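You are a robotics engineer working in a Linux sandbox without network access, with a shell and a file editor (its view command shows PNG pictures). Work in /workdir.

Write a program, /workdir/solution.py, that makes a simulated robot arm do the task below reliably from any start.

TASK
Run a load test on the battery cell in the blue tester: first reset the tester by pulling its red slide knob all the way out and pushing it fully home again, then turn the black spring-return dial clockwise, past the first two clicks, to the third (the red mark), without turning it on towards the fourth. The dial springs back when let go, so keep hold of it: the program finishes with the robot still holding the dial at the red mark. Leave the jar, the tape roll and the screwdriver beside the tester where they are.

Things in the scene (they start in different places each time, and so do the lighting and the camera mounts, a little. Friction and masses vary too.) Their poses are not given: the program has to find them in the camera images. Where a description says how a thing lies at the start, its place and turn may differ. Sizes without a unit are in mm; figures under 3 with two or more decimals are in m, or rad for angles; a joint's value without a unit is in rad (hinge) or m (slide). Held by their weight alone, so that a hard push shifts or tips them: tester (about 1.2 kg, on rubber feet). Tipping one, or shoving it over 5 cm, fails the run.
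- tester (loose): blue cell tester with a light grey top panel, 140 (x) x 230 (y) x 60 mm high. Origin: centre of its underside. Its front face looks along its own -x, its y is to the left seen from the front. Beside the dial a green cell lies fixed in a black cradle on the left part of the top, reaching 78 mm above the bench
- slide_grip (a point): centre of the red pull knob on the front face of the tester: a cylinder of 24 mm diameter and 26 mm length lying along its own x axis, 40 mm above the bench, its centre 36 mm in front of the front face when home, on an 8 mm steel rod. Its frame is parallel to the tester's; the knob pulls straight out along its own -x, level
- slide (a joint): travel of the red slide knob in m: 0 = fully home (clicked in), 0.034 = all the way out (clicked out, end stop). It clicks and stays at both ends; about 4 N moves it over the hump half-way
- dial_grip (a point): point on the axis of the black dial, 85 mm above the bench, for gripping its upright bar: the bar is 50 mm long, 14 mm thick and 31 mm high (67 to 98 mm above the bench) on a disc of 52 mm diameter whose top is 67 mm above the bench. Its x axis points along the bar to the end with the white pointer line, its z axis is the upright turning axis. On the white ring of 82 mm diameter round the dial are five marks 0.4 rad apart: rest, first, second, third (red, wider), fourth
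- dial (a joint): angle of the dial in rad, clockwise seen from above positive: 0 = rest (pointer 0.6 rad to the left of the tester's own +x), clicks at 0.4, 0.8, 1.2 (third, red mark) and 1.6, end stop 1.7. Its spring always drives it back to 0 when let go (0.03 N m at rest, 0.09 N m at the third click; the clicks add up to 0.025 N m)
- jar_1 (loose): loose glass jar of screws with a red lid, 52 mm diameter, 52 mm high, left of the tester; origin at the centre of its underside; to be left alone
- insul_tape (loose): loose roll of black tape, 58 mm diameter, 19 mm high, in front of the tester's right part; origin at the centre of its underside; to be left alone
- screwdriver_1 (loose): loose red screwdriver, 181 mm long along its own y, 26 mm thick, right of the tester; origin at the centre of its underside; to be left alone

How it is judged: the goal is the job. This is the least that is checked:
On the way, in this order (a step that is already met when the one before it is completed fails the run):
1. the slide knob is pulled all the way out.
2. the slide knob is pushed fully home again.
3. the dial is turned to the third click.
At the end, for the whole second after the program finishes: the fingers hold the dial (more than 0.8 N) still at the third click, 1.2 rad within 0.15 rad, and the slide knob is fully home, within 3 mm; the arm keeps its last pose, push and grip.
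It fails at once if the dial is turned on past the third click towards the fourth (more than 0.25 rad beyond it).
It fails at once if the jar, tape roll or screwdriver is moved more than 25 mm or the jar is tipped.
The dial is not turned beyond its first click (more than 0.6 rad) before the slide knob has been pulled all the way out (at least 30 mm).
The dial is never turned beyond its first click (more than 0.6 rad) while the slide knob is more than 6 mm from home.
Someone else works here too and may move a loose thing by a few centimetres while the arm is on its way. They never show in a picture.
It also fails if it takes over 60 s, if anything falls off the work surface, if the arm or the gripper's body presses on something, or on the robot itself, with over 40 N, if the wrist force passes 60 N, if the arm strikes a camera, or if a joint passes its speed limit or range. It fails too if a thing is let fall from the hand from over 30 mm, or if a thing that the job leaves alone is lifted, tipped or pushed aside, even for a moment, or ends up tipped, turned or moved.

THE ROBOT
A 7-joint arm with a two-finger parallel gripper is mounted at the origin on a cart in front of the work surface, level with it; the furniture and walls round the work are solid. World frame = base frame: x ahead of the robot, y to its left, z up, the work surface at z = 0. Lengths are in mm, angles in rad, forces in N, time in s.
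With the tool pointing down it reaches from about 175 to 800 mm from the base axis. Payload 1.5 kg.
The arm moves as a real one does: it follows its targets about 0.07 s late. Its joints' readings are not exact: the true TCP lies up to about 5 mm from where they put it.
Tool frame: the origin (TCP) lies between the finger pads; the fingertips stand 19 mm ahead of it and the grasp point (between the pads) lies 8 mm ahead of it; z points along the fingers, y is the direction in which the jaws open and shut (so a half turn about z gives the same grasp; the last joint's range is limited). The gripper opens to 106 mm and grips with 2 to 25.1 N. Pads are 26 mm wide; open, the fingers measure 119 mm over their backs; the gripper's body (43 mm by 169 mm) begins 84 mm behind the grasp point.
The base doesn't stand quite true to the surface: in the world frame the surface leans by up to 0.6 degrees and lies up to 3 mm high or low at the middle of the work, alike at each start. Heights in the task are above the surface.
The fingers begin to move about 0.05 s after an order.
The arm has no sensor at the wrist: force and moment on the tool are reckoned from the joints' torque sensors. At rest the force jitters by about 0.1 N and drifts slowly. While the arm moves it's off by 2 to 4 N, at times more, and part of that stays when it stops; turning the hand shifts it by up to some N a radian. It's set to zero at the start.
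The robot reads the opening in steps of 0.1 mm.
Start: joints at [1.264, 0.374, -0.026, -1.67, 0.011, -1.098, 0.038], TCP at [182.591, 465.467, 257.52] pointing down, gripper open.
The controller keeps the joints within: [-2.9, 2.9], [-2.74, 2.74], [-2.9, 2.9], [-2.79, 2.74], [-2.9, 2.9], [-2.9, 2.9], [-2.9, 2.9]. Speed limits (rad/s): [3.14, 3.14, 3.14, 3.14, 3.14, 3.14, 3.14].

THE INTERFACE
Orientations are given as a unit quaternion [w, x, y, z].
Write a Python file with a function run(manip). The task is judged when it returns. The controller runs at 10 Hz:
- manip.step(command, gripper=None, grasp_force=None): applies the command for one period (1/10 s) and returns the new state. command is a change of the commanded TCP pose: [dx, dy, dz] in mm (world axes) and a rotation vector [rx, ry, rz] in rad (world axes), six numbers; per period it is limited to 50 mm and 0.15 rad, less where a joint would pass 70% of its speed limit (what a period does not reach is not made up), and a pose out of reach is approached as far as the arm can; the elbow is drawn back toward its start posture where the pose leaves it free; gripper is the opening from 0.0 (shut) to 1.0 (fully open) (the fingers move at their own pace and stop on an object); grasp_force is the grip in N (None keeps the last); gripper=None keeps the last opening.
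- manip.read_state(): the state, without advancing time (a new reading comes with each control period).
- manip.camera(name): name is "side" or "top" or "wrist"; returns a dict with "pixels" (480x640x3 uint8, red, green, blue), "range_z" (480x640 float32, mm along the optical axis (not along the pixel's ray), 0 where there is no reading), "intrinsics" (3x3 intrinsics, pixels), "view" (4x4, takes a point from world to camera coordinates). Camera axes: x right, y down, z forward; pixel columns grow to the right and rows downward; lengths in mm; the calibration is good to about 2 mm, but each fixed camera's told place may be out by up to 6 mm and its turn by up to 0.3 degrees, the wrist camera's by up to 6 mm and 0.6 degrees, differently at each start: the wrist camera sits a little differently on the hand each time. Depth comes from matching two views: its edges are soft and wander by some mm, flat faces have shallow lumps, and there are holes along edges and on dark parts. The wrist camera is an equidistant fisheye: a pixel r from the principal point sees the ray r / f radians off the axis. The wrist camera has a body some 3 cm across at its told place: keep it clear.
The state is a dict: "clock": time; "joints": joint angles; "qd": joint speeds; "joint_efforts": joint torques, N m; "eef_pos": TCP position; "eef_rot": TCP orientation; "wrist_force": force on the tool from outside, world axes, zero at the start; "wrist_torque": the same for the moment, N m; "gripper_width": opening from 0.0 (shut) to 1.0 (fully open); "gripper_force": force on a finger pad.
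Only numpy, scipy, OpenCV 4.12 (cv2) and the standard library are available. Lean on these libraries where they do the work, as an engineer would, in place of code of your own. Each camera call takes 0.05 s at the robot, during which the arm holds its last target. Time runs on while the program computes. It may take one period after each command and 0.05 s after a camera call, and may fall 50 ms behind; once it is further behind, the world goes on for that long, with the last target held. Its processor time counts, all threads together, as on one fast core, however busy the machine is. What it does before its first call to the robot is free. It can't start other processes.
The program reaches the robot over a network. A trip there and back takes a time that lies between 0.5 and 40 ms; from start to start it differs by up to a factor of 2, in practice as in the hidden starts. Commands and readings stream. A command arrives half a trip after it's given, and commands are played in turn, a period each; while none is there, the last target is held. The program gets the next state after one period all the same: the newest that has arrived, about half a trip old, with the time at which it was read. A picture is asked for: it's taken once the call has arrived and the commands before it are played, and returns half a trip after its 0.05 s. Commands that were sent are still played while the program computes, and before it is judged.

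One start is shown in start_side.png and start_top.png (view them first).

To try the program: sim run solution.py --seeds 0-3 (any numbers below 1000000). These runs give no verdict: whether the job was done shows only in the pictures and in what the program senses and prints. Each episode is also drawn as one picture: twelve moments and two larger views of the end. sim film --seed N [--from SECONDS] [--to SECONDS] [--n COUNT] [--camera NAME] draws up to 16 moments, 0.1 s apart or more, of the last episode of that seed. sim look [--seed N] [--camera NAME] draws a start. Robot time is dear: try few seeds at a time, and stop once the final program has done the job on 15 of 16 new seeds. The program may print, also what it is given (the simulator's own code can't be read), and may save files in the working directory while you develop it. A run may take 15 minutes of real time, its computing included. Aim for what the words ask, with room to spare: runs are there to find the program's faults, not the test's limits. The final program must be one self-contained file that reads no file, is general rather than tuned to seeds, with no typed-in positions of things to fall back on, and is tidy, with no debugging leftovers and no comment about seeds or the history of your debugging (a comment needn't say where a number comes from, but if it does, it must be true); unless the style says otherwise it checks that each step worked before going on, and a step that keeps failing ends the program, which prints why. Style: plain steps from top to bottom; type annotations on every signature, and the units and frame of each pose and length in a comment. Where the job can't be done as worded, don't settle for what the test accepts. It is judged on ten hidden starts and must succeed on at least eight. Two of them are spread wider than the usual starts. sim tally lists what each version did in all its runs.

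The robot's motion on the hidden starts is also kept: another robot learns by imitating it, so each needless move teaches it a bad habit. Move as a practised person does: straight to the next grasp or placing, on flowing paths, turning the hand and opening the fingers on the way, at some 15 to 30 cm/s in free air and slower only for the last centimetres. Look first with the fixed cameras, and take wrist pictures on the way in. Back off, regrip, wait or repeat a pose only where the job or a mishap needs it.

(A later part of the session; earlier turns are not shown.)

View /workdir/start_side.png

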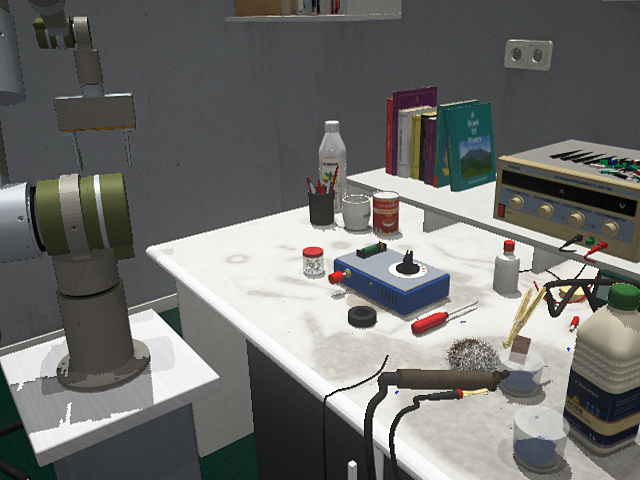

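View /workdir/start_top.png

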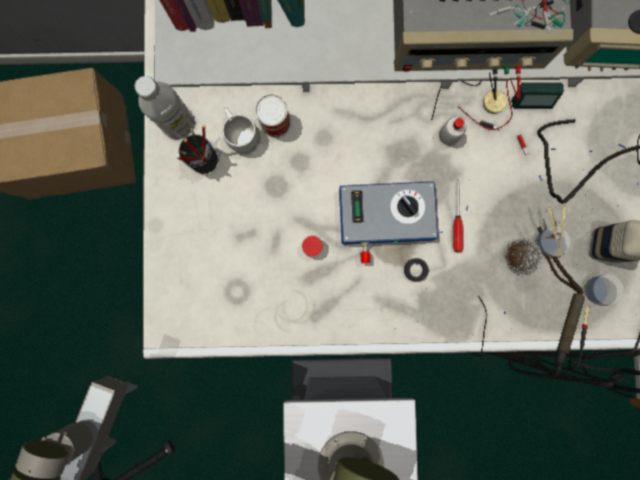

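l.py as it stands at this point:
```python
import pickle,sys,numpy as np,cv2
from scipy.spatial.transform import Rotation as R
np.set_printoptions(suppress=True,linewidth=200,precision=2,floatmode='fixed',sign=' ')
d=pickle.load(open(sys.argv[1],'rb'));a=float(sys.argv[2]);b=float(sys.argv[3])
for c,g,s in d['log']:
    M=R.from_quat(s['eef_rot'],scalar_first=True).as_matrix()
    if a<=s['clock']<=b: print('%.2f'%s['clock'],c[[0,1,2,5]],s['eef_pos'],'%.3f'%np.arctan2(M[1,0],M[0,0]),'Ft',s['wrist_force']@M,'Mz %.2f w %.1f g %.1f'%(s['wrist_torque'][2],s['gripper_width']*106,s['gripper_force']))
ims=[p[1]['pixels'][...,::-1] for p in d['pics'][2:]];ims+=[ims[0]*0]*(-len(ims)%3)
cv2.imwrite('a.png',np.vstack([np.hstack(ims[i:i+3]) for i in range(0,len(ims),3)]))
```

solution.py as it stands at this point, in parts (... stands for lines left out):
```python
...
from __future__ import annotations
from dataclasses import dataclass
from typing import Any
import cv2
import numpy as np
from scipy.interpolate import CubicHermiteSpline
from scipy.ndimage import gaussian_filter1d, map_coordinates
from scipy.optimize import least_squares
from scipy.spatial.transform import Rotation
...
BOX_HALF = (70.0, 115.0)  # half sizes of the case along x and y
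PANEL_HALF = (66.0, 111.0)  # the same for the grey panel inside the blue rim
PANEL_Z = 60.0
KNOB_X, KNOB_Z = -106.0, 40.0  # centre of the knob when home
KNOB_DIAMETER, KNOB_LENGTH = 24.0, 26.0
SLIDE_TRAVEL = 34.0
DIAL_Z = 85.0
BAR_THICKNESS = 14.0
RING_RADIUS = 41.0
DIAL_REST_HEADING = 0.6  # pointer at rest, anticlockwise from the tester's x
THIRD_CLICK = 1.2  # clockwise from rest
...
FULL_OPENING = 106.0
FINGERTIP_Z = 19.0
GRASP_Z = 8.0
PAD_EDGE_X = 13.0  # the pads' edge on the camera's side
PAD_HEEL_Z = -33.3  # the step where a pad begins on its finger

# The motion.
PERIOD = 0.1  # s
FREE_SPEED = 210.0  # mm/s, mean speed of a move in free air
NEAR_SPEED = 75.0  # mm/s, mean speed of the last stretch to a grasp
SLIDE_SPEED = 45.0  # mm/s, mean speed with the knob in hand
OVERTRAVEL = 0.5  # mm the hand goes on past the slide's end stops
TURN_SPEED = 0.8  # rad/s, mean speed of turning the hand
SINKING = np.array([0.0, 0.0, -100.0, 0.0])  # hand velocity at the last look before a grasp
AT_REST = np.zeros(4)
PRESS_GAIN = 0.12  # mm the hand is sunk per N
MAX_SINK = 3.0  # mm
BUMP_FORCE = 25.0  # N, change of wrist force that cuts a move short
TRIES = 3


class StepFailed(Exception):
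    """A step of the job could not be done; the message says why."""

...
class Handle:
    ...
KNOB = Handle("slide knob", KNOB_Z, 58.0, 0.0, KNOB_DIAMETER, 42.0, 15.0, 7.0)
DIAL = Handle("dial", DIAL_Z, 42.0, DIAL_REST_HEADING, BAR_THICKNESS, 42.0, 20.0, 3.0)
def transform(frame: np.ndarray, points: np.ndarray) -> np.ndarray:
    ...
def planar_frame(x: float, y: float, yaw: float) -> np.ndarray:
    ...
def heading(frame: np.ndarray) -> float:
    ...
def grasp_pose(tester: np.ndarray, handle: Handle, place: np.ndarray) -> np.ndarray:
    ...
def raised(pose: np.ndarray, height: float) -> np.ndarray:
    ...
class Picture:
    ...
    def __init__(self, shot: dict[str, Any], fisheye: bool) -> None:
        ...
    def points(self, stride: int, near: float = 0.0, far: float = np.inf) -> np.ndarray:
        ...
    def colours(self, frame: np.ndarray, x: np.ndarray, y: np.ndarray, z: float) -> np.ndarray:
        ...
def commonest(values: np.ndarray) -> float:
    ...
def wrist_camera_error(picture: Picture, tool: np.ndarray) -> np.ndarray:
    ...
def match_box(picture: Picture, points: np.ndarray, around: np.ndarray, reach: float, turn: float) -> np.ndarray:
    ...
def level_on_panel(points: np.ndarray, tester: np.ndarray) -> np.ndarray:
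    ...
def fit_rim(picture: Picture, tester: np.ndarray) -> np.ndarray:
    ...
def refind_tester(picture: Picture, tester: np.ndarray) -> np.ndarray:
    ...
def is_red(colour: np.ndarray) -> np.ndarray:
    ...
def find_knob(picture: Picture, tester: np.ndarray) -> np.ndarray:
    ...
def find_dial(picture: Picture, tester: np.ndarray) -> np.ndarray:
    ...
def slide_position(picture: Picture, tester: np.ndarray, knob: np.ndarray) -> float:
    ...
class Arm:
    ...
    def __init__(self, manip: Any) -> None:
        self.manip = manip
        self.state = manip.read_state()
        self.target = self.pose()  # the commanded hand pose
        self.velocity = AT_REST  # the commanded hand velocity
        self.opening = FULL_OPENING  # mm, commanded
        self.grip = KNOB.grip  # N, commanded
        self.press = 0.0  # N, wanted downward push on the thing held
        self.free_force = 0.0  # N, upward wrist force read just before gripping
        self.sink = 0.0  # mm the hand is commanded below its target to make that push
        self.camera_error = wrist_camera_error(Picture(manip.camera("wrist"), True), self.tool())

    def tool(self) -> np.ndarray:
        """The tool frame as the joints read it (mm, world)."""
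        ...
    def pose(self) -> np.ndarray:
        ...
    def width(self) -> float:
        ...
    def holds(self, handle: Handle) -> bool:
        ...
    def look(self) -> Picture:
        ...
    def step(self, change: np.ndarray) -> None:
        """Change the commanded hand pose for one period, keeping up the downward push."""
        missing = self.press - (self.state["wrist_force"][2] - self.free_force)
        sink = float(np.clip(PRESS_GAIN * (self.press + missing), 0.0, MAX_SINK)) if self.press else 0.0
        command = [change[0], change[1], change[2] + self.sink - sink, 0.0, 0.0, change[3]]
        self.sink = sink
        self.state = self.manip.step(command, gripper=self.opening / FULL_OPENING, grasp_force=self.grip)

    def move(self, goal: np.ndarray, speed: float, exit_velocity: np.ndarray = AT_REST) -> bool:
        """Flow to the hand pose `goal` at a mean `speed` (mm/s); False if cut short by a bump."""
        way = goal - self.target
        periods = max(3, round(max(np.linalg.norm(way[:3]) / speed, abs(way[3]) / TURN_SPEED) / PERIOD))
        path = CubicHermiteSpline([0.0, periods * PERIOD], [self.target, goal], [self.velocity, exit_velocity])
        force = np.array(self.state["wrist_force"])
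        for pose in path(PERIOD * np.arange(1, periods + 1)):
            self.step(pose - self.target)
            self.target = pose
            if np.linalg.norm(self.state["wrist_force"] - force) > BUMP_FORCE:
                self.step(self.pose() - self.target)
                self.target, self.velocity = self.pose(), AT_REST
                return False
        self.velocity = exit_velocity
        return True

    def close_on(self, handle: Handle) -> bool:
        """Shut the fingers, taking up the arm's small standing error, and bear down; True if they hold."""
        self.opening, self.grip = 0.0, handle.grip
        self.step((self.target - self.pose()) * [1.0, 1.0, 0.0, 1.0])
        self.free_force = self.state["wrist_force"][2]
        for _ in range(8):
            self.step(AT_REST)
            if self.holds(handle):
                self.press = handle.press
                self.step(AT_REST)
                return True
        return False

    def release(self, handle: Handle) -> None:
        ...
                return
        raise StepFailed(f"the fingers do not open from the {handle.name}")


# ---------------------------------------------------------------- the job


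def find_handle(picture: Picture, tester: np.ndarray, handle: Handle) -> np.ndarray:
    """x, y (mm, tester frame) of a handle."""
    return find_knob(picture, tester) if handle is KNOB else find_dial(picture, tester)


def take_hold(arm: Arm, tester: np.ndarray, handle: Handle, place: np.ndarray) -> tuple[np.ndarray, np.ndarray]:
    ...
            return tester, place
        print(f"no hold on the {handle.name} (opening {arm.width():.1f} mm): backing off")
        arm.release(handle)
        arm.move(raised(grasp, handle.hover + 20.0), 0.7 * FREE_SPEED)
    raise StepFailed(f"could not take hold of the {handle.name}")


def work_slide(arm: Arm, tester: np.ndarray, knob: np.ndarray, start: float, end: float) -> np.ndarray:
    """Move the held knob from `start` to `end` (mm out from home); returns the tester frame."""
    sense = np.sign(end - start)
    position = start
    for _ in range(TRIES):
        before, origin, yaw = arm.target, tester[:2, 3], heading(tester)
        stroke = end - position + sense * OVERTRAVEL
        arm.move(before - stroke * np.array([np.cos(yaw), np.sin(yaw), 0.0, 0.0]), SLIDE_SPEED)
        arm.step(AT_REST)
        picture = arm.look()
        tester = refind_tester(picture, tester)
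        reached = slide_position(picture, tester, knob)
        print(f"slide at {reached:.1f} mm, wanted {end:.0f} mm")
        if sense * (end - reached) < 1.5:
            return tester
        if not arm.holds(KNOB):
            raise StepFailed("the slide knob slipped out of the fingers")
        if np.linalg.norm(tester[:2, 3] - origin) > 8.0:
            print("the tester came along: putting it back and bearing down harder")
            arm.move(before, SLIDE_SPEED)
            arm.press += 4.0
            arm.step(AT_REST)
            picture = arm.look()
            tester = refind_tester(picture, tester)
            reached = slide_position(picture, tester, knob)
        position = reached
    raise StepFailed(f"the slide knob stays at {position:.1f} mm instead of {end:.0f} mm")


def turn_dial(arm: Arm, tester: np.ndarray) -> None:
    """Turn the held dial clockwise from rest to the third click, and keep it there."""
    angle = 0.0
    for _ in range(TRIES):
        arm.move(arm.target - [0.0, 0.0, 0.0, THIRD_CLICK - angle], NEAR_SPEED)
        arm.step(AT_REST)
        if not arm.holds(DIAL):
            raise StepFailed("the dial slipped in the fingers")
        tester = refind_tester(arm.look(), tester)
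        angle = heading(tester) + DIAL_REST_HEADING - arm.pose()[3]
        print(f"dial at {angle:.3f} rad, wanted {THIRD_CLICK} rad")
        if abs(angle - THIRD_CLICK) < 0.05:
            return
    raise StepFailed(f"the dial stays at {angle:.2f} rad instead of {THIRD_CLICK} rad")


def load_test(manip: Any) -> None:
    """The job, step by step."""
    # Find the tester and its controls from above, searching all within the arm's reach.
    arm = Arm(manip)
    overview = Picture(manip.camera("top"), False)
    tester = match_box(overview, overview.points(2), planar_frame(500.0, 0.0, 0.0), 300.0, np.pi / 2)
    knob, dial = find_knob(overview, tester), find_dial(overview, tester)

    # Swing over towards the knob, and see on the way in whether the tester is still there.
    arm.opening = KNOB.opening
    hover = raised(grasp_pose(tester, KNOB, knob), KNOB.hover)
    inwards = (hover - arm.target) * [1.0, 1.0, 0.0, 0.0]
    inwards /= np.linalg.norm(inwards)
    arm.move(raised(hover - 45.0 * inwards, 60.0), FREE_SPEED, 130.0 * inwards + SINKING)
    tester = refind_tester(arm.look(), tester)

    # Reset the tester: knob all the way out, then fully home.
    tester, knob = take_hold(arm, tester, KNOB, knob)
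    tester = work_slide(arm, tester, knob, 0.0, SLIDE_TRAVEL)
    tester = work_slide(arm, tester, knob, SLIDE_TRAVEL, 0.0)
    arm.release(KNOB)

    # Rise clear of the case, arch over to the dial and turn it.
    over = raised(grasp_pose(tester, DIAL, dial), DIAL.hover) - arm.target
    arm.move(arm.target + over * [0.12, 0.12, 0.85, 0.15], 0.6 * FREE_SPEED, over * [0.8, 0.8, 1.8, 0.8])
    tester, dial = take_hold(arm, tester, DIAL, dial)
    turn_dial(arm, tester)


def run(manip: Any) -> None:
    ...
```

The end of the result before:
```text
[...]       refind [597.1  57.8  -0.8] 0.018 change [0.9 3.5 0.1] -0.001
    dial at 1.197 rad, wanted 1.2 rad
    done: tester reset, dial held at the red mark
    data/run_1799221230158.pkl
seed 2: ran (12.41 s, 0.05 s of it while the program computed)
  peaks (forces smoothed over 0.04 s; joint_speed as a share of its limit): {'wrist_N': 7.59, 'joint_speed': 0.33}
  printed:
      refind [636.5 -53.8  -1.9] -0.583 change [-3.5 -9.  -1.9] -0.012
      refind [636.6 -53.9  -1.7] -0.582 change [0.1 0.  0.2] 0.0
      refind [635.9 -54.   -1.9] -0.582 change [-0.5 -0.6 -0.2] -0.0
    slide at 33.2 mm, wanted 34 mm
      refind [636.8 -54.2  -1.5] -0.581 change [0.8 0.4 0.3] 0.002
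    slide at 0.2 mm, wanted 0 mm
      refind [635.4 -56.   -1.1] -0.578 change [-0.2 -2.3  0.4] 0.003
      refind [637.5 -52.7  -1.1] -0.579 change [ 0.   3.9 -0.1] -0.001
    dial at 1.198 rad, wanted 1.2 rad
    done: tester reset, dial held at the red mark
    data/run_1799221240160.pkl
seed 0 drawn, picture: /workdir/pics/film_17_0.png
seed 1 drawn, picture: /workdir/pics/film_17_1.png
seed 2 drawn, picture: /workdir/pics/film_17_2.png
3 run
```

```bash
cd /workdir; python3 l.py data/run_1799221230158.pkl 0 20
```

View /workdir/a.png

View /workdir/pics/film_17_1.png

```text
0.31 [ 1.56 -1.79 -0.19 -0.01] [ 181.70  465.76  257.50] 1.196 Ft [ 0.36 -0.67  0.03] Mz 0.03 w 101.1 g 0.0
0.41 [ 4.51 -5.16 -0.57 -0.02] [ 184.90  463.60  257.86] 1.181 Ft [ 1.14 -1.46 -0.28] Mz 0.08 w 81.8 g 0.0
0.51 [ 7.17 -8.21 -0.97 -0.04] [ 191.19  456.03  256.76] 1.149 Ft [ 1.21 -1.15 -0.84] Mz 0.07 w 59.9 g 0.0
0.61 [  9.55 -10.94  -1.38  -0.05] [ 199.73  446.19  255.55] 1.105 Ft [ 0.70  0.65  0.39] Mz -0.08 w 44.5 g 0.0
0.71 [ 11.65 -13.34  -1.80  -0.06] [ 210.50  433.84  253.95] 1.049 Ft [-0.18 -1.35  1.33] Mz 0.09 w 42.3 g 0.0
0.81 [ 13.48 -15.43  -2.23  -0.07] [ 223.12  419.38  251.95] 0.983 Ft [ 0.22 -2.23  0.47] Mz 0.17 w 42.1 g 0.0
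0.91 [ 15.02 -17.20  -2.68  -0.08] [ 237.38  403.05  249.50] 0.910 Ft [ 1.73 -2.15 -0.74] Mz 0.18 w 42.0 g 0.0
1.01 [ 16.29 -18.65  -3.14  -0.08] [ 253.02  385.13  246.59] 0.831 Ft [-1.23 -2.09 -0.74] Mz 0.13 w 42.0 g 0.0
1.11 [ 17.28 -19.78  -3.62  -0.09] [ 269.77  365.94  243.23] 0.747 Ft [-0.54 -0.98  0.49] Mz 0.03 w 42.0 g 0.0
1.21 [ 17.98 -20.59  -4.10  -0.09] [ 287.36  345.80  240.09] 0.661 Ft [-0.74 -1.62 -1.22] Mz 0.11 w 42.0 g 0.0
1.31 [ 18.41 -21.08  -4.60  -0.09] [ 305.62  325.03  236.04] 0.574 Ft [-0.83 -2.71 -1.90] Mz 0.18 w 42.0 g 0.0
1.41 [ 18.56 -21.25  -5.12  -0.09] [ 324.07  303.88  231.23] 0.487 Ft [-2.19 -0.48 -0.86] Mz -0.03 w 42.0 g 0.0
1.51 [ 18.43 -21.10  -5.64  -0.08] [ 342.57  282.65  225.86] 0.403 Ft [-2.43 -1.12 -0.70] Mz 0.03 w 42.0 g 0.0
1.61 [ 18.02 -20.63  -6.18  -0.08] [ 360.64  261.54  219.76] 0.323 Ft [-1.27 -1.75  0.51] Mz 0.09 w 42.0 g 0.0
1.71 [ 17.33 -19.84  -6.73  -0.07] [ 377.33  240.43  212.57] 0.249 Ft [-2.90 -0.50  0.11] Mz 0.01 w 42.0 g 0.0
1.81 [ 16.36 -18.73  -7.30  -0.06] [ 394.36  221.17  205.60] 0.182 Ft [-4.59 -1.89  0.70] Mz 0.02 w 42.0 g 0.0
1.91 [ 15.11 -17.30  -7.88  -0.05] [ 410.16  202.99  197.95] 0.126 Ft [-3.13  0.23 -1.00] Mz -0.09 w 42.0 g 0.0
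2.01 [ 13.58 -15.55  -8.47  -0.04] [ 424.74  185.96  189.83] 0.080 Ft [-2.84 -1.41 -1.25] Mz 0.05 w 42.0 g 0.0
2.11 [ 11.77 -13.48  -9.07  -0.02] [ 437.71  170.66  181.13] 0.046 Ft [-3.04 -0.42  0.53] Mz -0.03 w 42.0 g 0.0
2.21 [  9.69 -11.09  -9.69  -0.01] [ 448.55  158.28  171.68] 0.029 Ft [-3.40 -0.33  1.24] Mz -0.06 w 42.0 g 0.0
2.36 [  9.18  -9.89 -11.32  -0.00] [ 457.18  150.14  162.41] 0.028 Ft [-5.07 -3.00 -0.90] Mz 0.04 w 42.0 g 0.0
2.46 [  9.52  -9.43 -13.16  -0.00] [ 467.24  140.22  149.83] 0.026 Ft [-4.81 -1.20  1.03] Mz 0.04 w 42.0 g 0.0
2.56 [  8.50  -7.97 -13.77  -0.00] [ 476.52  131.03  136.18] 0.023 Ft [-4.05 -1.96  0.24] Mz 0.03 w 42.0 g 0.0
2.66 [  6.10  -5.52 -13.16  -0.00] [ 484.00  123.74  122.22] 0.020 Ft [-4.05 -0.71  0.65] Mz -0.00 w 42.0 g 0.0
2.76 [  2.34  -2.06 -11.32  -0.00] [ 489.25  119.85  109.67] 0.018 Ft [-4.01 -0.91  1.21] Mz 0.02 w 42.0 g 0.0
2.91 [  0.03  -0.20 -10.12  -0.00] [ 491.10  120.10  100.23] 0.020 Ft [-5.14 -1.63 -0.67] Mz 0.02 w 42.0 g 0.0
3.01 [  0.08  -0.52 -10.08  -0.00] [ 490.60  120.07   89.52] 0.021 Ft [-5.24 -1.42 -0.15] Mz -0.01 w 42.0 g 0.0
3.11 [ 0.11 -0.74 -9.64 -0.00] [ 490.25  119.13   79.01] 0.021 Ft [-4.29 -1.67 -0.03] Mz 0.03 w 42.0 g 0.0
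3.21 [ 0.13 -0.84 -8.80 -0.00] [ 490.32  117.96   69.57] 0.020 Ft [-3.16 -1.16 -0.25] Mz 0.02 w 42.0 g 0.0
3.31 [ 0.13 -0.84 -7.55 -0.00] [ 490.41  116.92   61.21] 0.020 Ft [-4.08 -1.35 -0.08] Mz -0.01 w 42.0 g 0.0
3.41 [ 0.11 -0.74 -5.89 -0.00] [ 490.51  115.98   54.36] 0.020 Ft [-4.34 -1.37 -0.90] Mz 0.01 w 42.0 g 0.0
3.51 [ 0.08 -0.52 -3.83 -0.00] [ 490.57  115.26   49.36] 0.019 Ft [-3.79 -2.22  0.04] Mz 0.09 w 42.0 g 0.0
3.61 [ 0.03 -0.20 -1.37 -0.00] [ 490.60  114.84   46.63] 0.019 Ft [-2.91 -2.55  0.35] Mz 0.14 w 42.0 g 0.0
3.71 [-0.88  0.30  0.00  0.00] [ 490.59  114.76   45.95] 0.019 Ft [-2.57 -2.43  0.59] Mz 0.12 w 37.2 g 0.0
3.81 [ 0.00  0.00  0.00  0.00] [ 489.39  114.86   45.50] 0.019 Ft [-3.26 -2.50  2.37] Mz 0.14 w 23.6 g 15.0
3.91 [ 0.00  0.00 -1.89  0.00] [ 489.51  114.86   45.38] 0.019 Ft [-4.17 -2.70 -1.75] Mz 0.14 w 23.6 g 15.0
4.01 [-1.48 -0.03  0.50  0.00] [ 489.51  114.86   45.23] 0.019 Ft [-4.67 -3.11 -5.36] Mz 0.14 w 23.6 g 15.0
4.11 [-3.91 -0.08  0.43  0.00] [ 488.82  114.83   45.39] 0.019 Ft [-0.96 -3.06  0.24] Mz 0.17 w 23.6 g 15.0
4.21 [-5.52 -0.11 -0.67  0.00] [ 484.75  114.75   45.37] 0.018 Ft [-0.03 -2.31  0.70] Mz 0.10 w 23.6 g 15.0
4.31 [-6.33 -0.12 -0.05  0.00] [ 479.40  114.66   45.32] 0.018 Ft [ 0.71 -2.57 -0.59] Mz 0.11 w 23.6 g 15.0
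4.41 [-6.33 -0.12  0.16  0.00] [ 469.63  114.52   45.16] 0.019 Ft [-4.84 -2.95 -5.27] Mz 0.05 w 23.6 g 15.0
4.51 [-5.52 -0.11  0.56  0.00] [ 460.41  114.40   45.11] 0.019 Ft [-6.35 -0.62 -5.32] Mz -0.15 w 23.6 g 15.0
4.61 [-3.91 -0.08  0.01  0.00] [ 456.69  114.34   45.24] 0.019 Ft [-4.78 -0.64 -2.74] Mz -0.10 w 23.6 g 15.0
4.71 [-1.48 -0.03 -0.31  0.00] [ 455.46  114.32   45.26] 0.019 Ft [-3.51 -0.10 -1.87] Mz -0.10 w 23.6 g 15.0
4.81 [ 0.00  0.00 -0.11  0.00] [ 455.43  114.34   45.19] 0.019 Ft [-3.12  0.29 -3.19] Mz -0.10 w 23.6 g 15.0
4.97 [ 1.48  0.02  0.16  0.00] [ 455.43  114.34   45.09] 0.019 Ft [-3.97  0.13 -5.25] Mz -0.11 w 23.6 g 15.0
5.07 [ 3.91  0.06  0.25  0.00] [ 455.77  114.35   45.18] 0.019 Ft [-5.60  0.07 -4.45] Mz -0.10 w 23.6 g 15.0
5.17 [ 5.52  0.08 -0.09  0.00] [ 459.11  114.41   45.17] 0.019 Ft [-7.03 -1.25 -6.87] Mz -0.02 w 23.6 g 15.0
5.27 [ 6.33  0.10  0.29  0.00] [ 464.03  114.49   45.15] 0.019 Ft [-8.21 -2.22 -8.11] Mz 0.04 w 23.6 g 15.0
5.37 [ 6.33  0.10  0.15  0.00] [ 471.19  114.60   45.27] 0.019 Ft [-6.35 -1.31 -6.44] Mz -0.02 w 23.6 g 15.0
5.47 [ 5.52  0.08 -0.20  0.00] [ 481.40  114.73   45.42] 0.019 Ft [-1.44  0.59 -1.29] Mz -0.14 w 23.6 g 15.0
5.57 [ 3.91  0.06 -0.62  0.00] [ 486.07  114.81   45.31] 0.019 Ft [-2.74 -0.21 -5.24] Mz -0.06 w 23.6 g 15.0
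5.67 [ 1.48  0.02  0.47  0.00] [ 488.72  114.85   45.27] 0.019 Ft [-4.82 -0.24 -6.51] Mz -0.10 w 23.6 g 15.0
5.77 [ 0.00  0.00  0.15  0.00] [ 488.75  114.85   45.29] 0.019 Ft [-5.47 -0.32 -6.36] Mz -0.11 w 23.6 g 15.0
5.92 [ 0.00  0.00  0.83  0.00] [ 487.96  115.30   44.50] 0.020 Ft [-5.52 -0.98 -1.08] Mz -0.02 w 28.5 g 0.0
6.02 [-0.27  0.23  3.30  0.00] [ 487.82  115.90   45.60] 0.021 Ft [-5.06 -1.42 -0.06] Mz -0.03 w 40.1 g 0.0
6.12 [-0.27  0.23  8.89  0.00] [ 486.82  115.35   51.22] 0.021 Ft [-4.98 -0.97  0.77] Mz -0.04 w 41.8 g 0.0
6.22 [ 0.54 -0.45 12.99  0.01] [ 487.85  115.56   62.89] 0.025 Ft [-5.46 -1.49  0.31] Mz -0.04 w 42.0 g 0.0
6.32 [ 2.16 -1.82 15.60  0.01] [ 489.73  114.70   78.05] 0.035 Ft [-5.84 -2.52  0.91] Mz 0.05 w 42.0 g 0.0
6.42 [ 4.60 -3.87 16.71  0.03] [ 492.84  111.97   94.49] 0.055 Ft [-5.18 -1.88  0.31] Mz 0.01 w 42.0 g 0.0
6.52 [ 7.84 -6.59 16.32  0.04] [ 498.76  107.31  111.37] 0.088 Ft [-2.93 -0.90  0.20] Mz -0.02 w 42.0 g 0.0
6.62 [10.88 -9.15 13.93  0.05] [ 508.05   99.51  127.06] 0.133 Ft [-2.55 -1.83 -0.00] Mz 0.07 w 42.0 g 0.0
6.72 [ 12.71 -10.69  10.64   0.06] [ 519.83   89.35  139.70] 0.188 Ft [-3.46 -1.58 -0.12] Mz 0.05 w 42.0 g 0.0
6.82 [ 13.84 -11.64   7.53   0.07] [ 532.93   78.03  149.06] 0.250 Ft [-1.81 -2.70  0.35] Mz 0.15 w 42.0 g 0.0
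6.92 [ 14.27 -12.00   4.60   0.07] [ 547.39   65.96  156.18] 0.316 Ft [-1.58 -1.73  0.26] Mz 0.09 w 42.0 g 0.0
7.02 [ 13.99 -11.77   1.86   0.07] [ 561.28   53.78  159.30] 0.383 Ft [-0.69 -0.04 -0.63] Mz -0.01 w 42.0 g 0.0
7.12 [ 13.02 -10.95  -0.71   0.06] [ 574.89   42.09  159.90] 0.446 Ft [-2.75 -1.28 -0.55] Mz 0.04 w 42.0 g 0.0
7.22 [11.35 -9.55 -3.09  0.05] [ 587.18   31.45  157.95] 0.503 Ft [-2.06 -0.98 -0.49] Mz 0.02 w 42.0 g 0.0
7.32 [ 8.97 -7.55 -5.29  0.04] [ 597.53   22.48  153.72] 0.551 Ft [-2.41 -1.33 -1.25] Mz 0.08 w 42.0 g 0.0
7.42 [ 5.90 -4.96 -7.31  0.03] [ 604.88   15.74  147.39] 0.586 Ft [-2.64 -1.08 -0.81] Mz 0.05 w 42.0 g 0.0
7.52 [ 2.12 -1.78 -9.14  0.01] [ 609.52   11.95  139.07] 0.606 Ft [-2.26 -1.82 -1.56] Mz 0.13 w 42.0 g 0.0
7.67 [-0.34 -0.02 -9.99  0.00] [ 612.18   12.76  130.23] 0.615 Ft [-0.97 -0.91 -1.45] Mz 0.05 w 42.0 g 0.0
7.77 [-0.86 -0.05 -9.55  0.00] [ 611.65   13.18  119.97] 0.617 Ft [-0.26 -0.84 -1.98] Mz 0.04 w 42.0 g 0.0
7.87 [-1.12 -0.07 -8.50  0.00] [ 609.65   12.54  109.47] 0.617 Ft [-0.49 -0.46 -0.71] Mz 0.02 w 42.0 g 0.0
7.97 [-1.12 -0.07 -6.84  0.00] [ 608.68   12.47  101.76] 0.618 Ft [-0.57  1.16 -1.09] Mz -0.10 w 42.0 g 0.0
8.07 [-0.86 -0.05 -4.55  0.00] [ 607.48   12.52   95.77] 0.619 Ft [-0.72 -0.30 -1.52] Mz -0.01 w 42.0 g 0.0
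8.17 [-0.34 -0.02 -1.65  0.00] [ 606.78   12.45   92.48] 0.619 Ft [-0.09 -0.25 -1.64] Mz 0.00 w 42.0 g 0.0
8.27 [-0.07 -0.08  0.00 -0.00] [ 606.86   12.40   91.93] 0.619 Ft [-0.22 -0.46 -1.53] Mz 0.04 w 37.2 g 0.0
8.37 [ 0.00  0.00  0.00  0.00] [ 606.77   12.28   92.10] 0.619 Ft [-0.46 -0.25 -2.18] Mz 0.02 w 17.8 g 0.0
8.47 [ 0.00  0.00  0.00  0.00] [ 606.84   12.06   92.10] 0.618 Ft [ 0.07  0.14 -1.55] Mz 0.01 w 13.9 g 20.0
8.57 [ 0.00  0.00 -0.72  0.00] [ 606.84   12.06   92.07] 0.618 Ft [-0.13 -0.28 -3.95] Mz 0.01 w 13.9 g 20.0
8.67 [ 0.00  0.00  0.29 -0.02] [ 606.85   12.06   92.05] 0.614 Ft [-0.53 -0.51 -5.52] Mz 0.08 w 13.9 g 20.0
8.77 [ 0.00  0.00  0.19 -0.04] [ 606.85   12.06   92.04] 0.585 Ft [-0.15 -0.81 -5.12] Mz 0.14 w 13.9 g 20.0
8.87 [ 0.00  0.00 -0.05 -0.07] [ 606.86   12.06   92.04] 0.532 Ft [-1.56 -1.40 -5.97] Mz 0.16 w 13.9 g 20.0
8.97 [ 0.00  0.00  0.10 -0.09] [ 606.86   12.07   92.02] 0.458 Ft [-2.14 -1.35 -4.16] Mz 0.16 w 13.9 g 20.0
9.07 [ 0.00  0.00 -0.22 -0.10] [ 606.87   12.07   92.00] 0.365 Ft [-1.69 -0.47 -4.40] Mz 0.05 w 13.9 g 20.0
9.17 [ 0.00  0.00  0.03 -0.11] [ 606.88   12.08   91.98] 0.261 Ft [-2.76  0.80 -5.41] Mz -0.04 w 13.9 g 20.0
9.27 [ 0.00  0.00  0.12 -0.12] [ 606.89   12.10   91.97] 0.148 Ft [-2.96 -0.88 -3.83] Mz 0.12 w 13.9 g 20.0
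9.37 [ 0.00  0.00 -0.19 -0.12] [ 606.90   12.10   91.95] 0.030 Ft [-3.62 -0.51 -4.94] Mz 0.08 w 13.9 g 20.0
9.47 [ 0.00  0.00  0.13 -0.12] [ 606.92   12.11   91.93] -0.090 Ft [-3.04  0.49 -4.13] Mz -0.02 w 13.9 g 20.0
9.57 [ 0.00  0.00 -0.10 -0.11] [ 606.93   12.12   91.92] -0.204 Ft [-3.61  0.29 -4.96] Mz 0.04 w 13.9 g 20.0
9.67 [ 0.00  0.00  0.10 -0.10] [ 606.95   12.13   91.91] -0.309 Ft [-3.63  0.15 -5.37] Mz 0.06 w 13.9 g 20.0
9.77 [ 0.00  0.00  0.05 -0.09] [ 606.96   12.15   91.90] -0.404 Ft [-5.33  0.75 -5.99] Mz -0.06 w 13.9 g 20.0
9.87 [ 0.00  0.00  0.07 -0.07] [ 606.98   12.15   91.90] -0.482 Ft [-5.55  2.09 -4.23] Mz -0.19 w 13.9 g 20.0
9.97 [ 0.00  0.00 -0.21 -0.04] [ 606.99   12.16   91.89] -0.538 Ft [-5.83  2.69 -3.57] Mz -0.22 w 13.9 g 20.0
10.07 [ 0.00  0.00 -0.08 -0.02] [ 606.99   12.15   91.89] -0.570 Ft [-5.57  2.38 -4.34] Mz -0.19 w 13.9 g 20.0
10.17 [ 0.00  0.00  0.09  0.00] [ 607.04   12.18   91.87] -0.579 Ft [-6.15  3.24 -6.79] Mz -0.18 w 13.9 g 20.0
10.32 [ 0.00  0.00  0.00  0.00] [ 607.04   12.19   91.87] -0.580 Ft [-5.77  3.28 -6.21] Mz -0.19 w 13.9 g 20.0
10.42 [ 0.00  0.00  0.00  0.00] [ 607.04   12.18   91.88] -0.580 Ft [-5.85  2.88 -6.06] Mz -0.17 w 13.9 g 20.0
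10.52 [ 0.00  0.00  0.00  0.00] [ 607.03   12.18   91.88] -0.580 Ft [-5.83  3.03 -6.36] Mz -0.16 w 13.9 g 20.0
```

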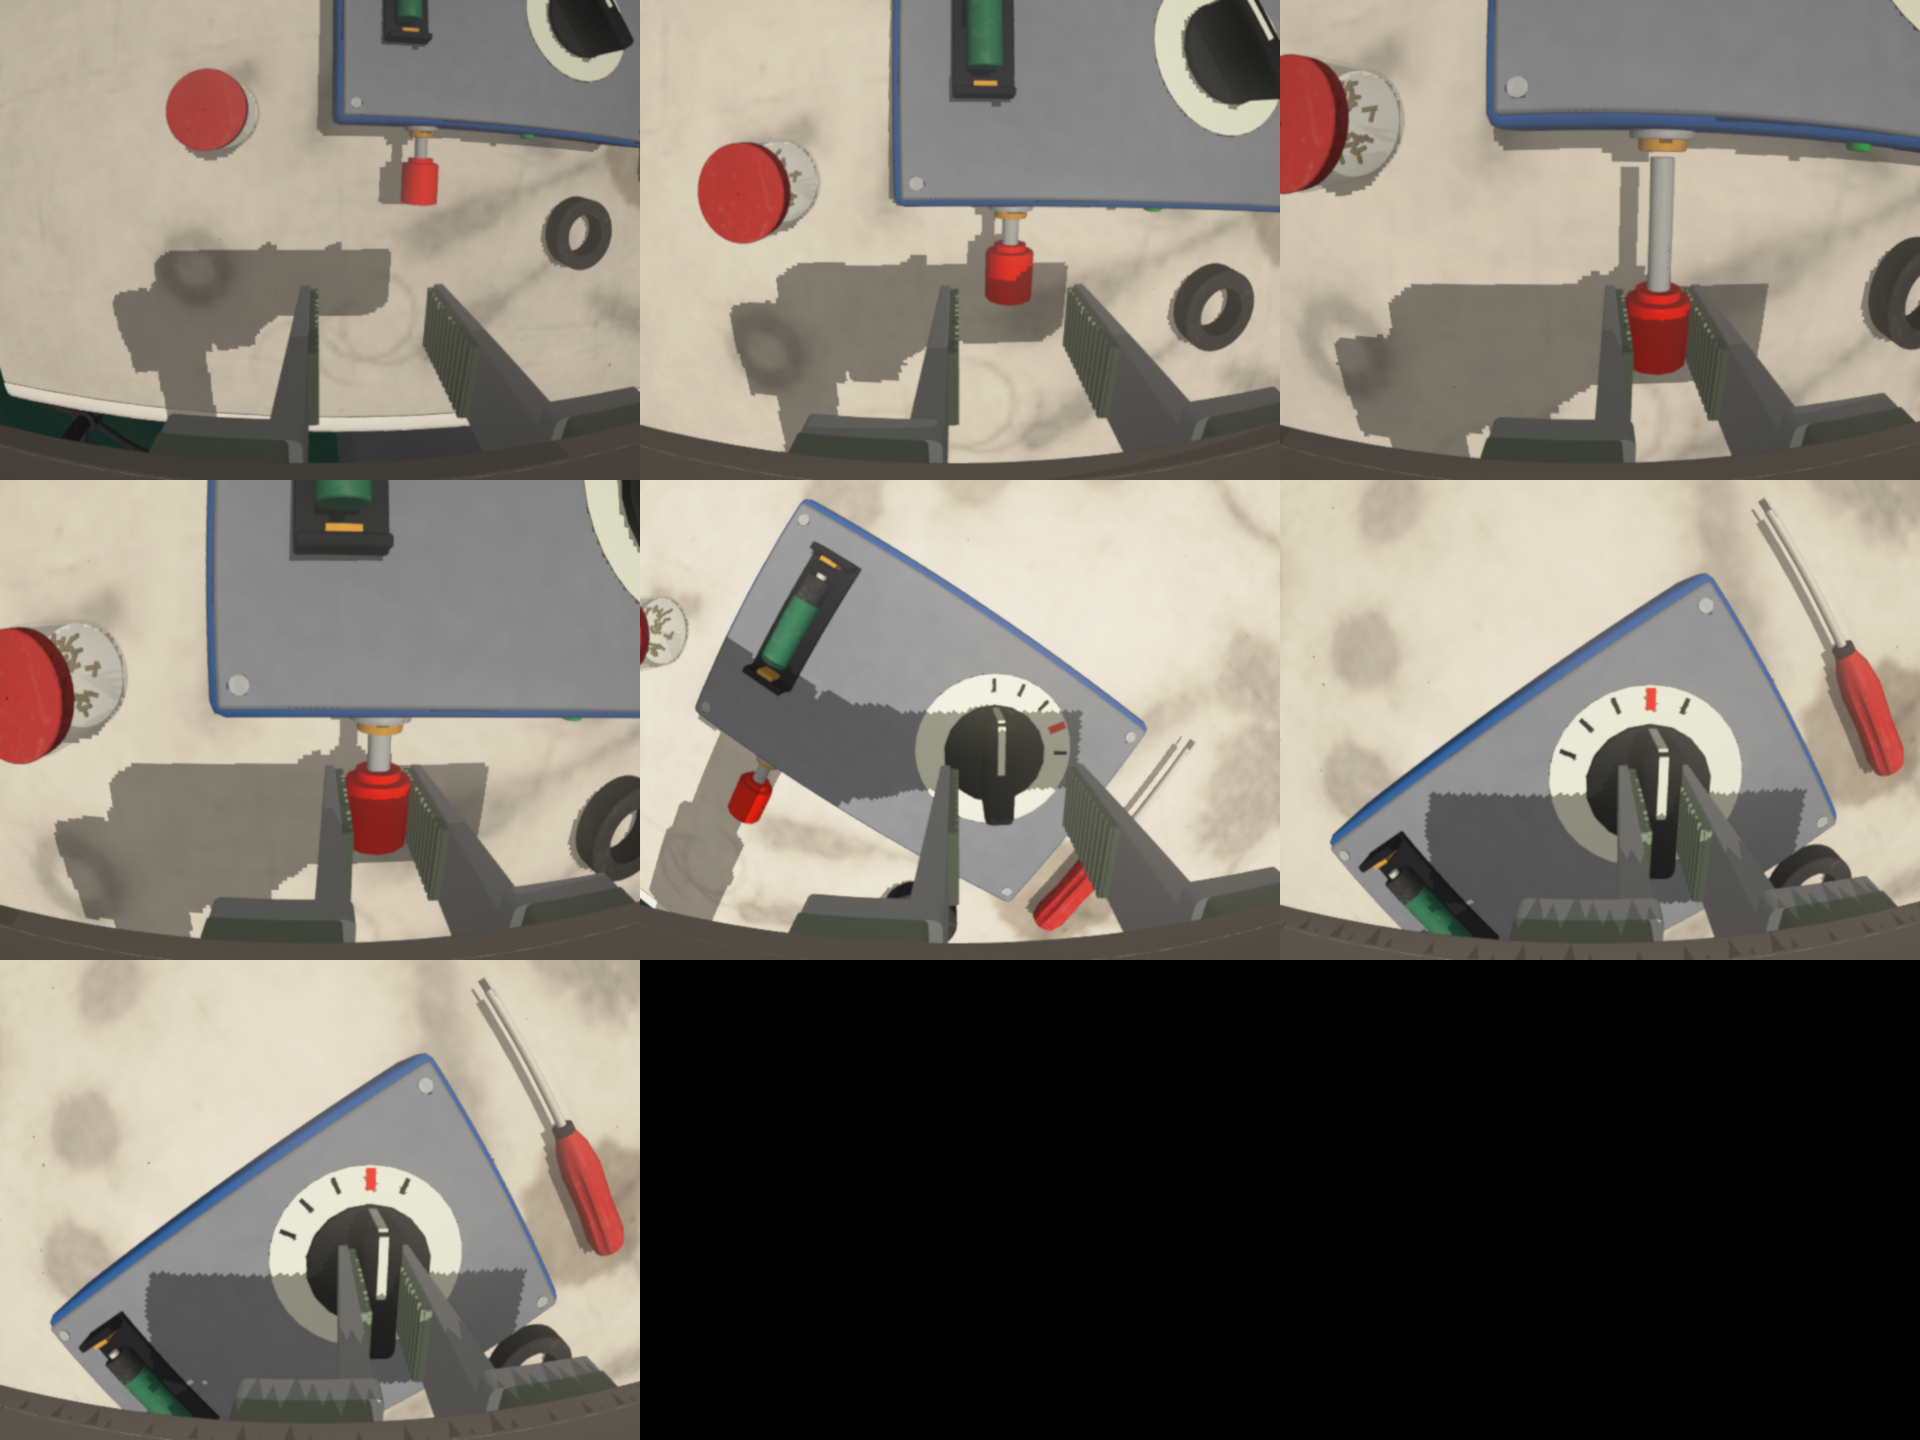

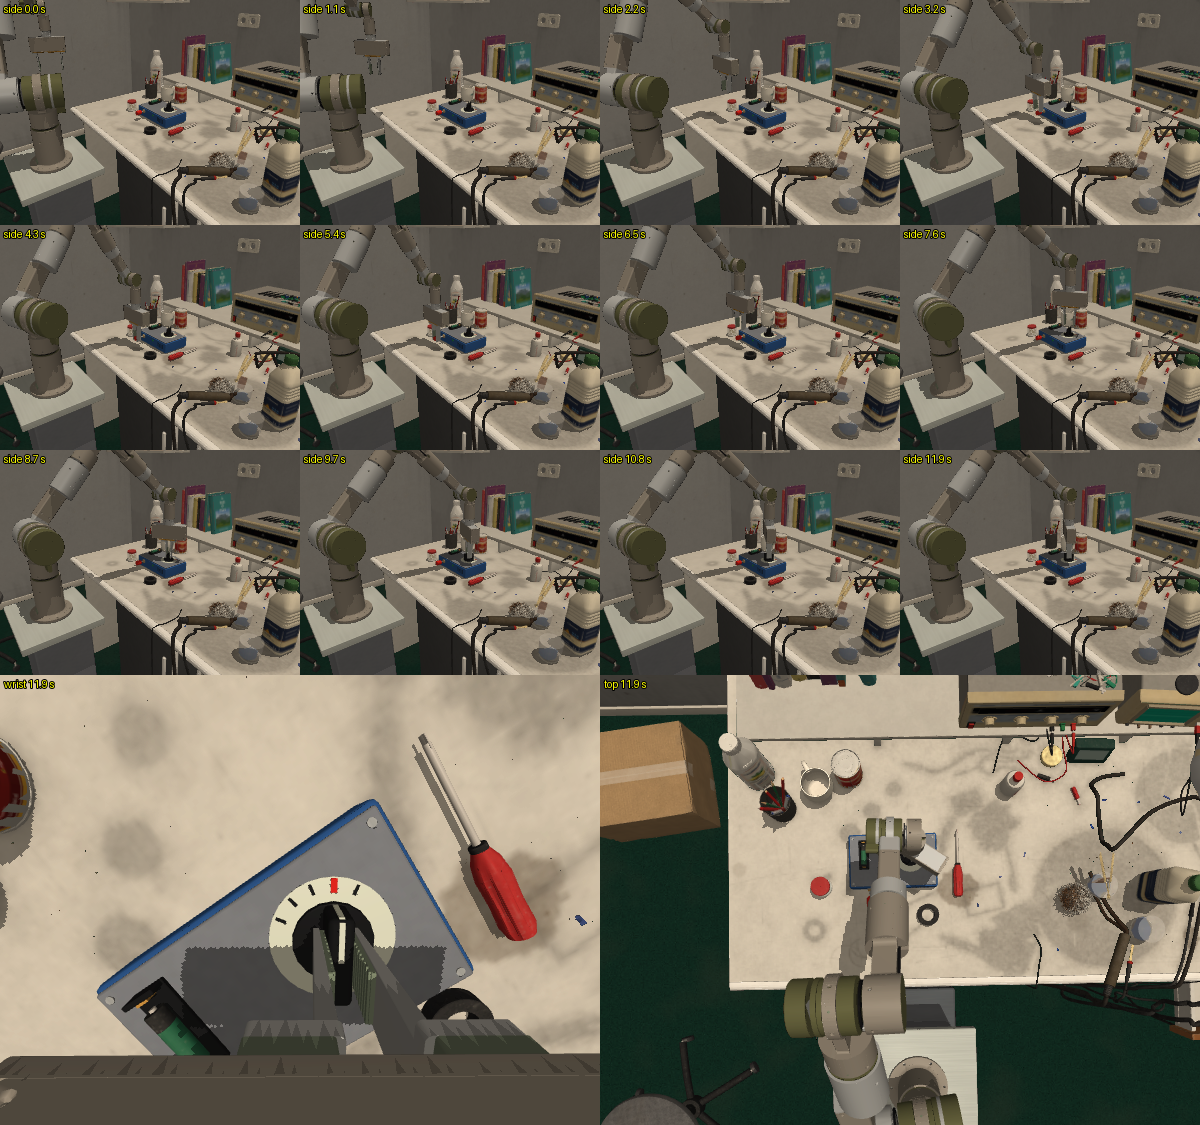

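```bash
cd /workdir; python3 - <<'E'
s=open('solution.py').read()
def rep(a,b):
    global s
    assert s.count(a)==1,a
    s=s.replace(a,b)
rep("PRESS_GAIN = 0.12  # mm the hand is sunk per N\n","SINK_PER_PRESS = 0.2  # mm the hand is sunk per N of downward push wanted\nSINK_PER_SHORTFALL = 0.06  # mm more per N that the push falls short\n")
rep('''        missing = self.press - (self.state["wrist_force"][2] - self.free_force)
        sink = float(np.clip(PRESS_GAIN * (self.press + missing), 0.0, MAX_SINK)) if self.press else 0.0
''','''        sink = 0.0
        if self.press:
            shortfall = self.press - (self.state["wrist_force"][2] - self.free_force)
            sink = float(np.clip(SINK_PER_PRESS * self.press + SINK_PER_SHORTFALL * shortfall, 0.0, MAX_SINK))
''')
rep("OVERTRAVEL = 0.5","OVERTRAVEL = 1.0")
rep("BUMP_FORCE = 25.0","BUMP_FORCE = 20.0")
rep('''exit_velocity: np.ndarray = AT_REST) -> bool:
        """Flow to the hand pose `goal` at a mean `speed` (mm/s); False if cut short by a bump."""''','''exit_velocity: np.ndarray = AT_REST) -> None:
        """Flow to the hand pose `goal` at a mean `speed` (mm/s), stopping short at a bump."""''')
rep('''                return False
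        self.velocity = exit_velocity
        return True
''','''                raise StepFailed("the hand bumped into something")
        self.velocity = exit_velocity
''')
rep('''def close_on(self, handle: Handle) -> bool:
        """Shut the fingers, taking up the arm's small standing error, and bear down; True if they hold."""''','''def close_on(self, handle: Handle) -> None:
        """Shut the fingers on the handle, taking up the arm's small standing error, and bear down."""''')
rep('''                return True
        return False
''','''                return
        raise StepFailed(f"the fingers shut to {self.width():.1f} mm, not {handle.width:.0f} mm")
''')
a=s.index("def find_handle");b=s.index("def work_slide")
s=s[:a]+'''def sight(arm: Arm, tester: np.ndarray, handle: Handle) -> tuple[np.ndarray, np.ndarray]:
    """The tester frame and the handle's x, y (mm, tester frame) from a new wrist picture."""
    picture = arm.look()
    tester = refind_tester(picture, tester)
    return tester, find_knob(picture, tester) if handle is KNOB else find_dial(picture, tester)


def take_hold(arm: Arm, tester: np.ndarray, handle: Handle, place: np.ndarray) -> tuple[np.ndarray, np.ndarray]:
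    """Come down on a handle expected at `place` (mm, tester frame), looking on the way, and grip it.

    Returns the tester frame and the handle's place as last seen.
    """
    hover = handle.hover
    for _ in range(TRIES + 1):
        arm.move(raised(grasp_pose(tester, handle, place), hover), HOP_SPEED, SINKING)
        try:
            tester, place = sight(arm, tester, handle)
            grasp = grasp_pose(tester, handle, place)
            aside = np.linalg.norm((grasp - arm.target)[:2])
            if aside > 12.0 or abs(grasp[3] - arm.target[3]) > 0.2:
                print(f"the {handle.name} is {aside:.0f} mm from where it was: moving over")
                arm.velocity, hover = AT_REST, handle.hover
                continue
            arm.move(grasp, NEAR_SPEED)
            arm.close_on(handle)
            return tester, place
        except StepFailed as failure:
            print(f"no hold on the {handle.name}, {failure}: rising to look again")
            arm.velocity, hover = AT_REST, handle.hover + 40.0
            arm.release(handle)
            height = grasp_pose(tester, handle, place)[2] + hover + 15.0 - arm.target[2]
            arm.move(raised(arm.target, height), HOP_SPEED)
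    raise StepFailed(f"could not take hold of the {handle.name}")


'''+s[b:]
rep("NEAR_SPEED =","HOP_SPEED = 150.0  # mm/s, the same for a short move over the tester\nNEAR_SPEED =")
rep("0.6 * FREE_SPEED","HOP_SPEED")
rep('''    tester = refind_tester(arm.look(), tester)

    # Reset''','''    try:
        tester, knob = sight(arm, tester, KNOB)
    except StepFailed as failure:
        print(f"on the way in, {failure}: going on to the closer look")

    # Reset''')
rep('''300.0, np.pi / 2)
''','''300.0, np.pi / 2)
''')
open('solution.py','w').write(s)
E
cat > t3.py <<'E'
import pickle,glob,numpy as np
from solution import *
np.set_printoptions(suppress=True,precision=1)
for f in sorted(glob.glob('data/cap*')):
    o=Picture(pickle.load(open(f,'rb'))['top'],False);T=match_box(o,o.points(2),planar_frame(500,0,0),300,np.pi/2)
    print(find_knob(o,T),find_dial(o,T),'%.3f'%heading(T),end=' -> ')
    try: T=fit_rim(o,T);print(find_knob(o,T),find_dial(o,T),'%.3f'%heading(T))
    except StepFailed as e: print(e)
E
python3 t3.py
```

```text
[-106.    56.4] [ 12.6 -50.3] -0.571 -> [-106.    61.9] [ 11.2 -43.2] -0.584
[-106.    61.6] [ 13.3 -44. ] -0.021 -> [-106.    61.5] [ 10.7 -44. ] -0.022
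[-106.    63.7] [ 13.6 -43.8] 0.029 -> [-106.   60.] [ 10.7 -45.6] 0.014
[-106.    60.6] [ 12.  -45.8] -0.471 -> [-106.    60.4] [ 11.  -44.4] -0.484
[-106.    64.9] [  7.7 -47.3] -0.221 -> [-106.    57.6] [ 10.7 -46.6] -0.293
[-106.    67.2] [  5.1 -45. ] -0.371 -> [-106.    60.5] [ 10.6 -44.5] -0.436
```

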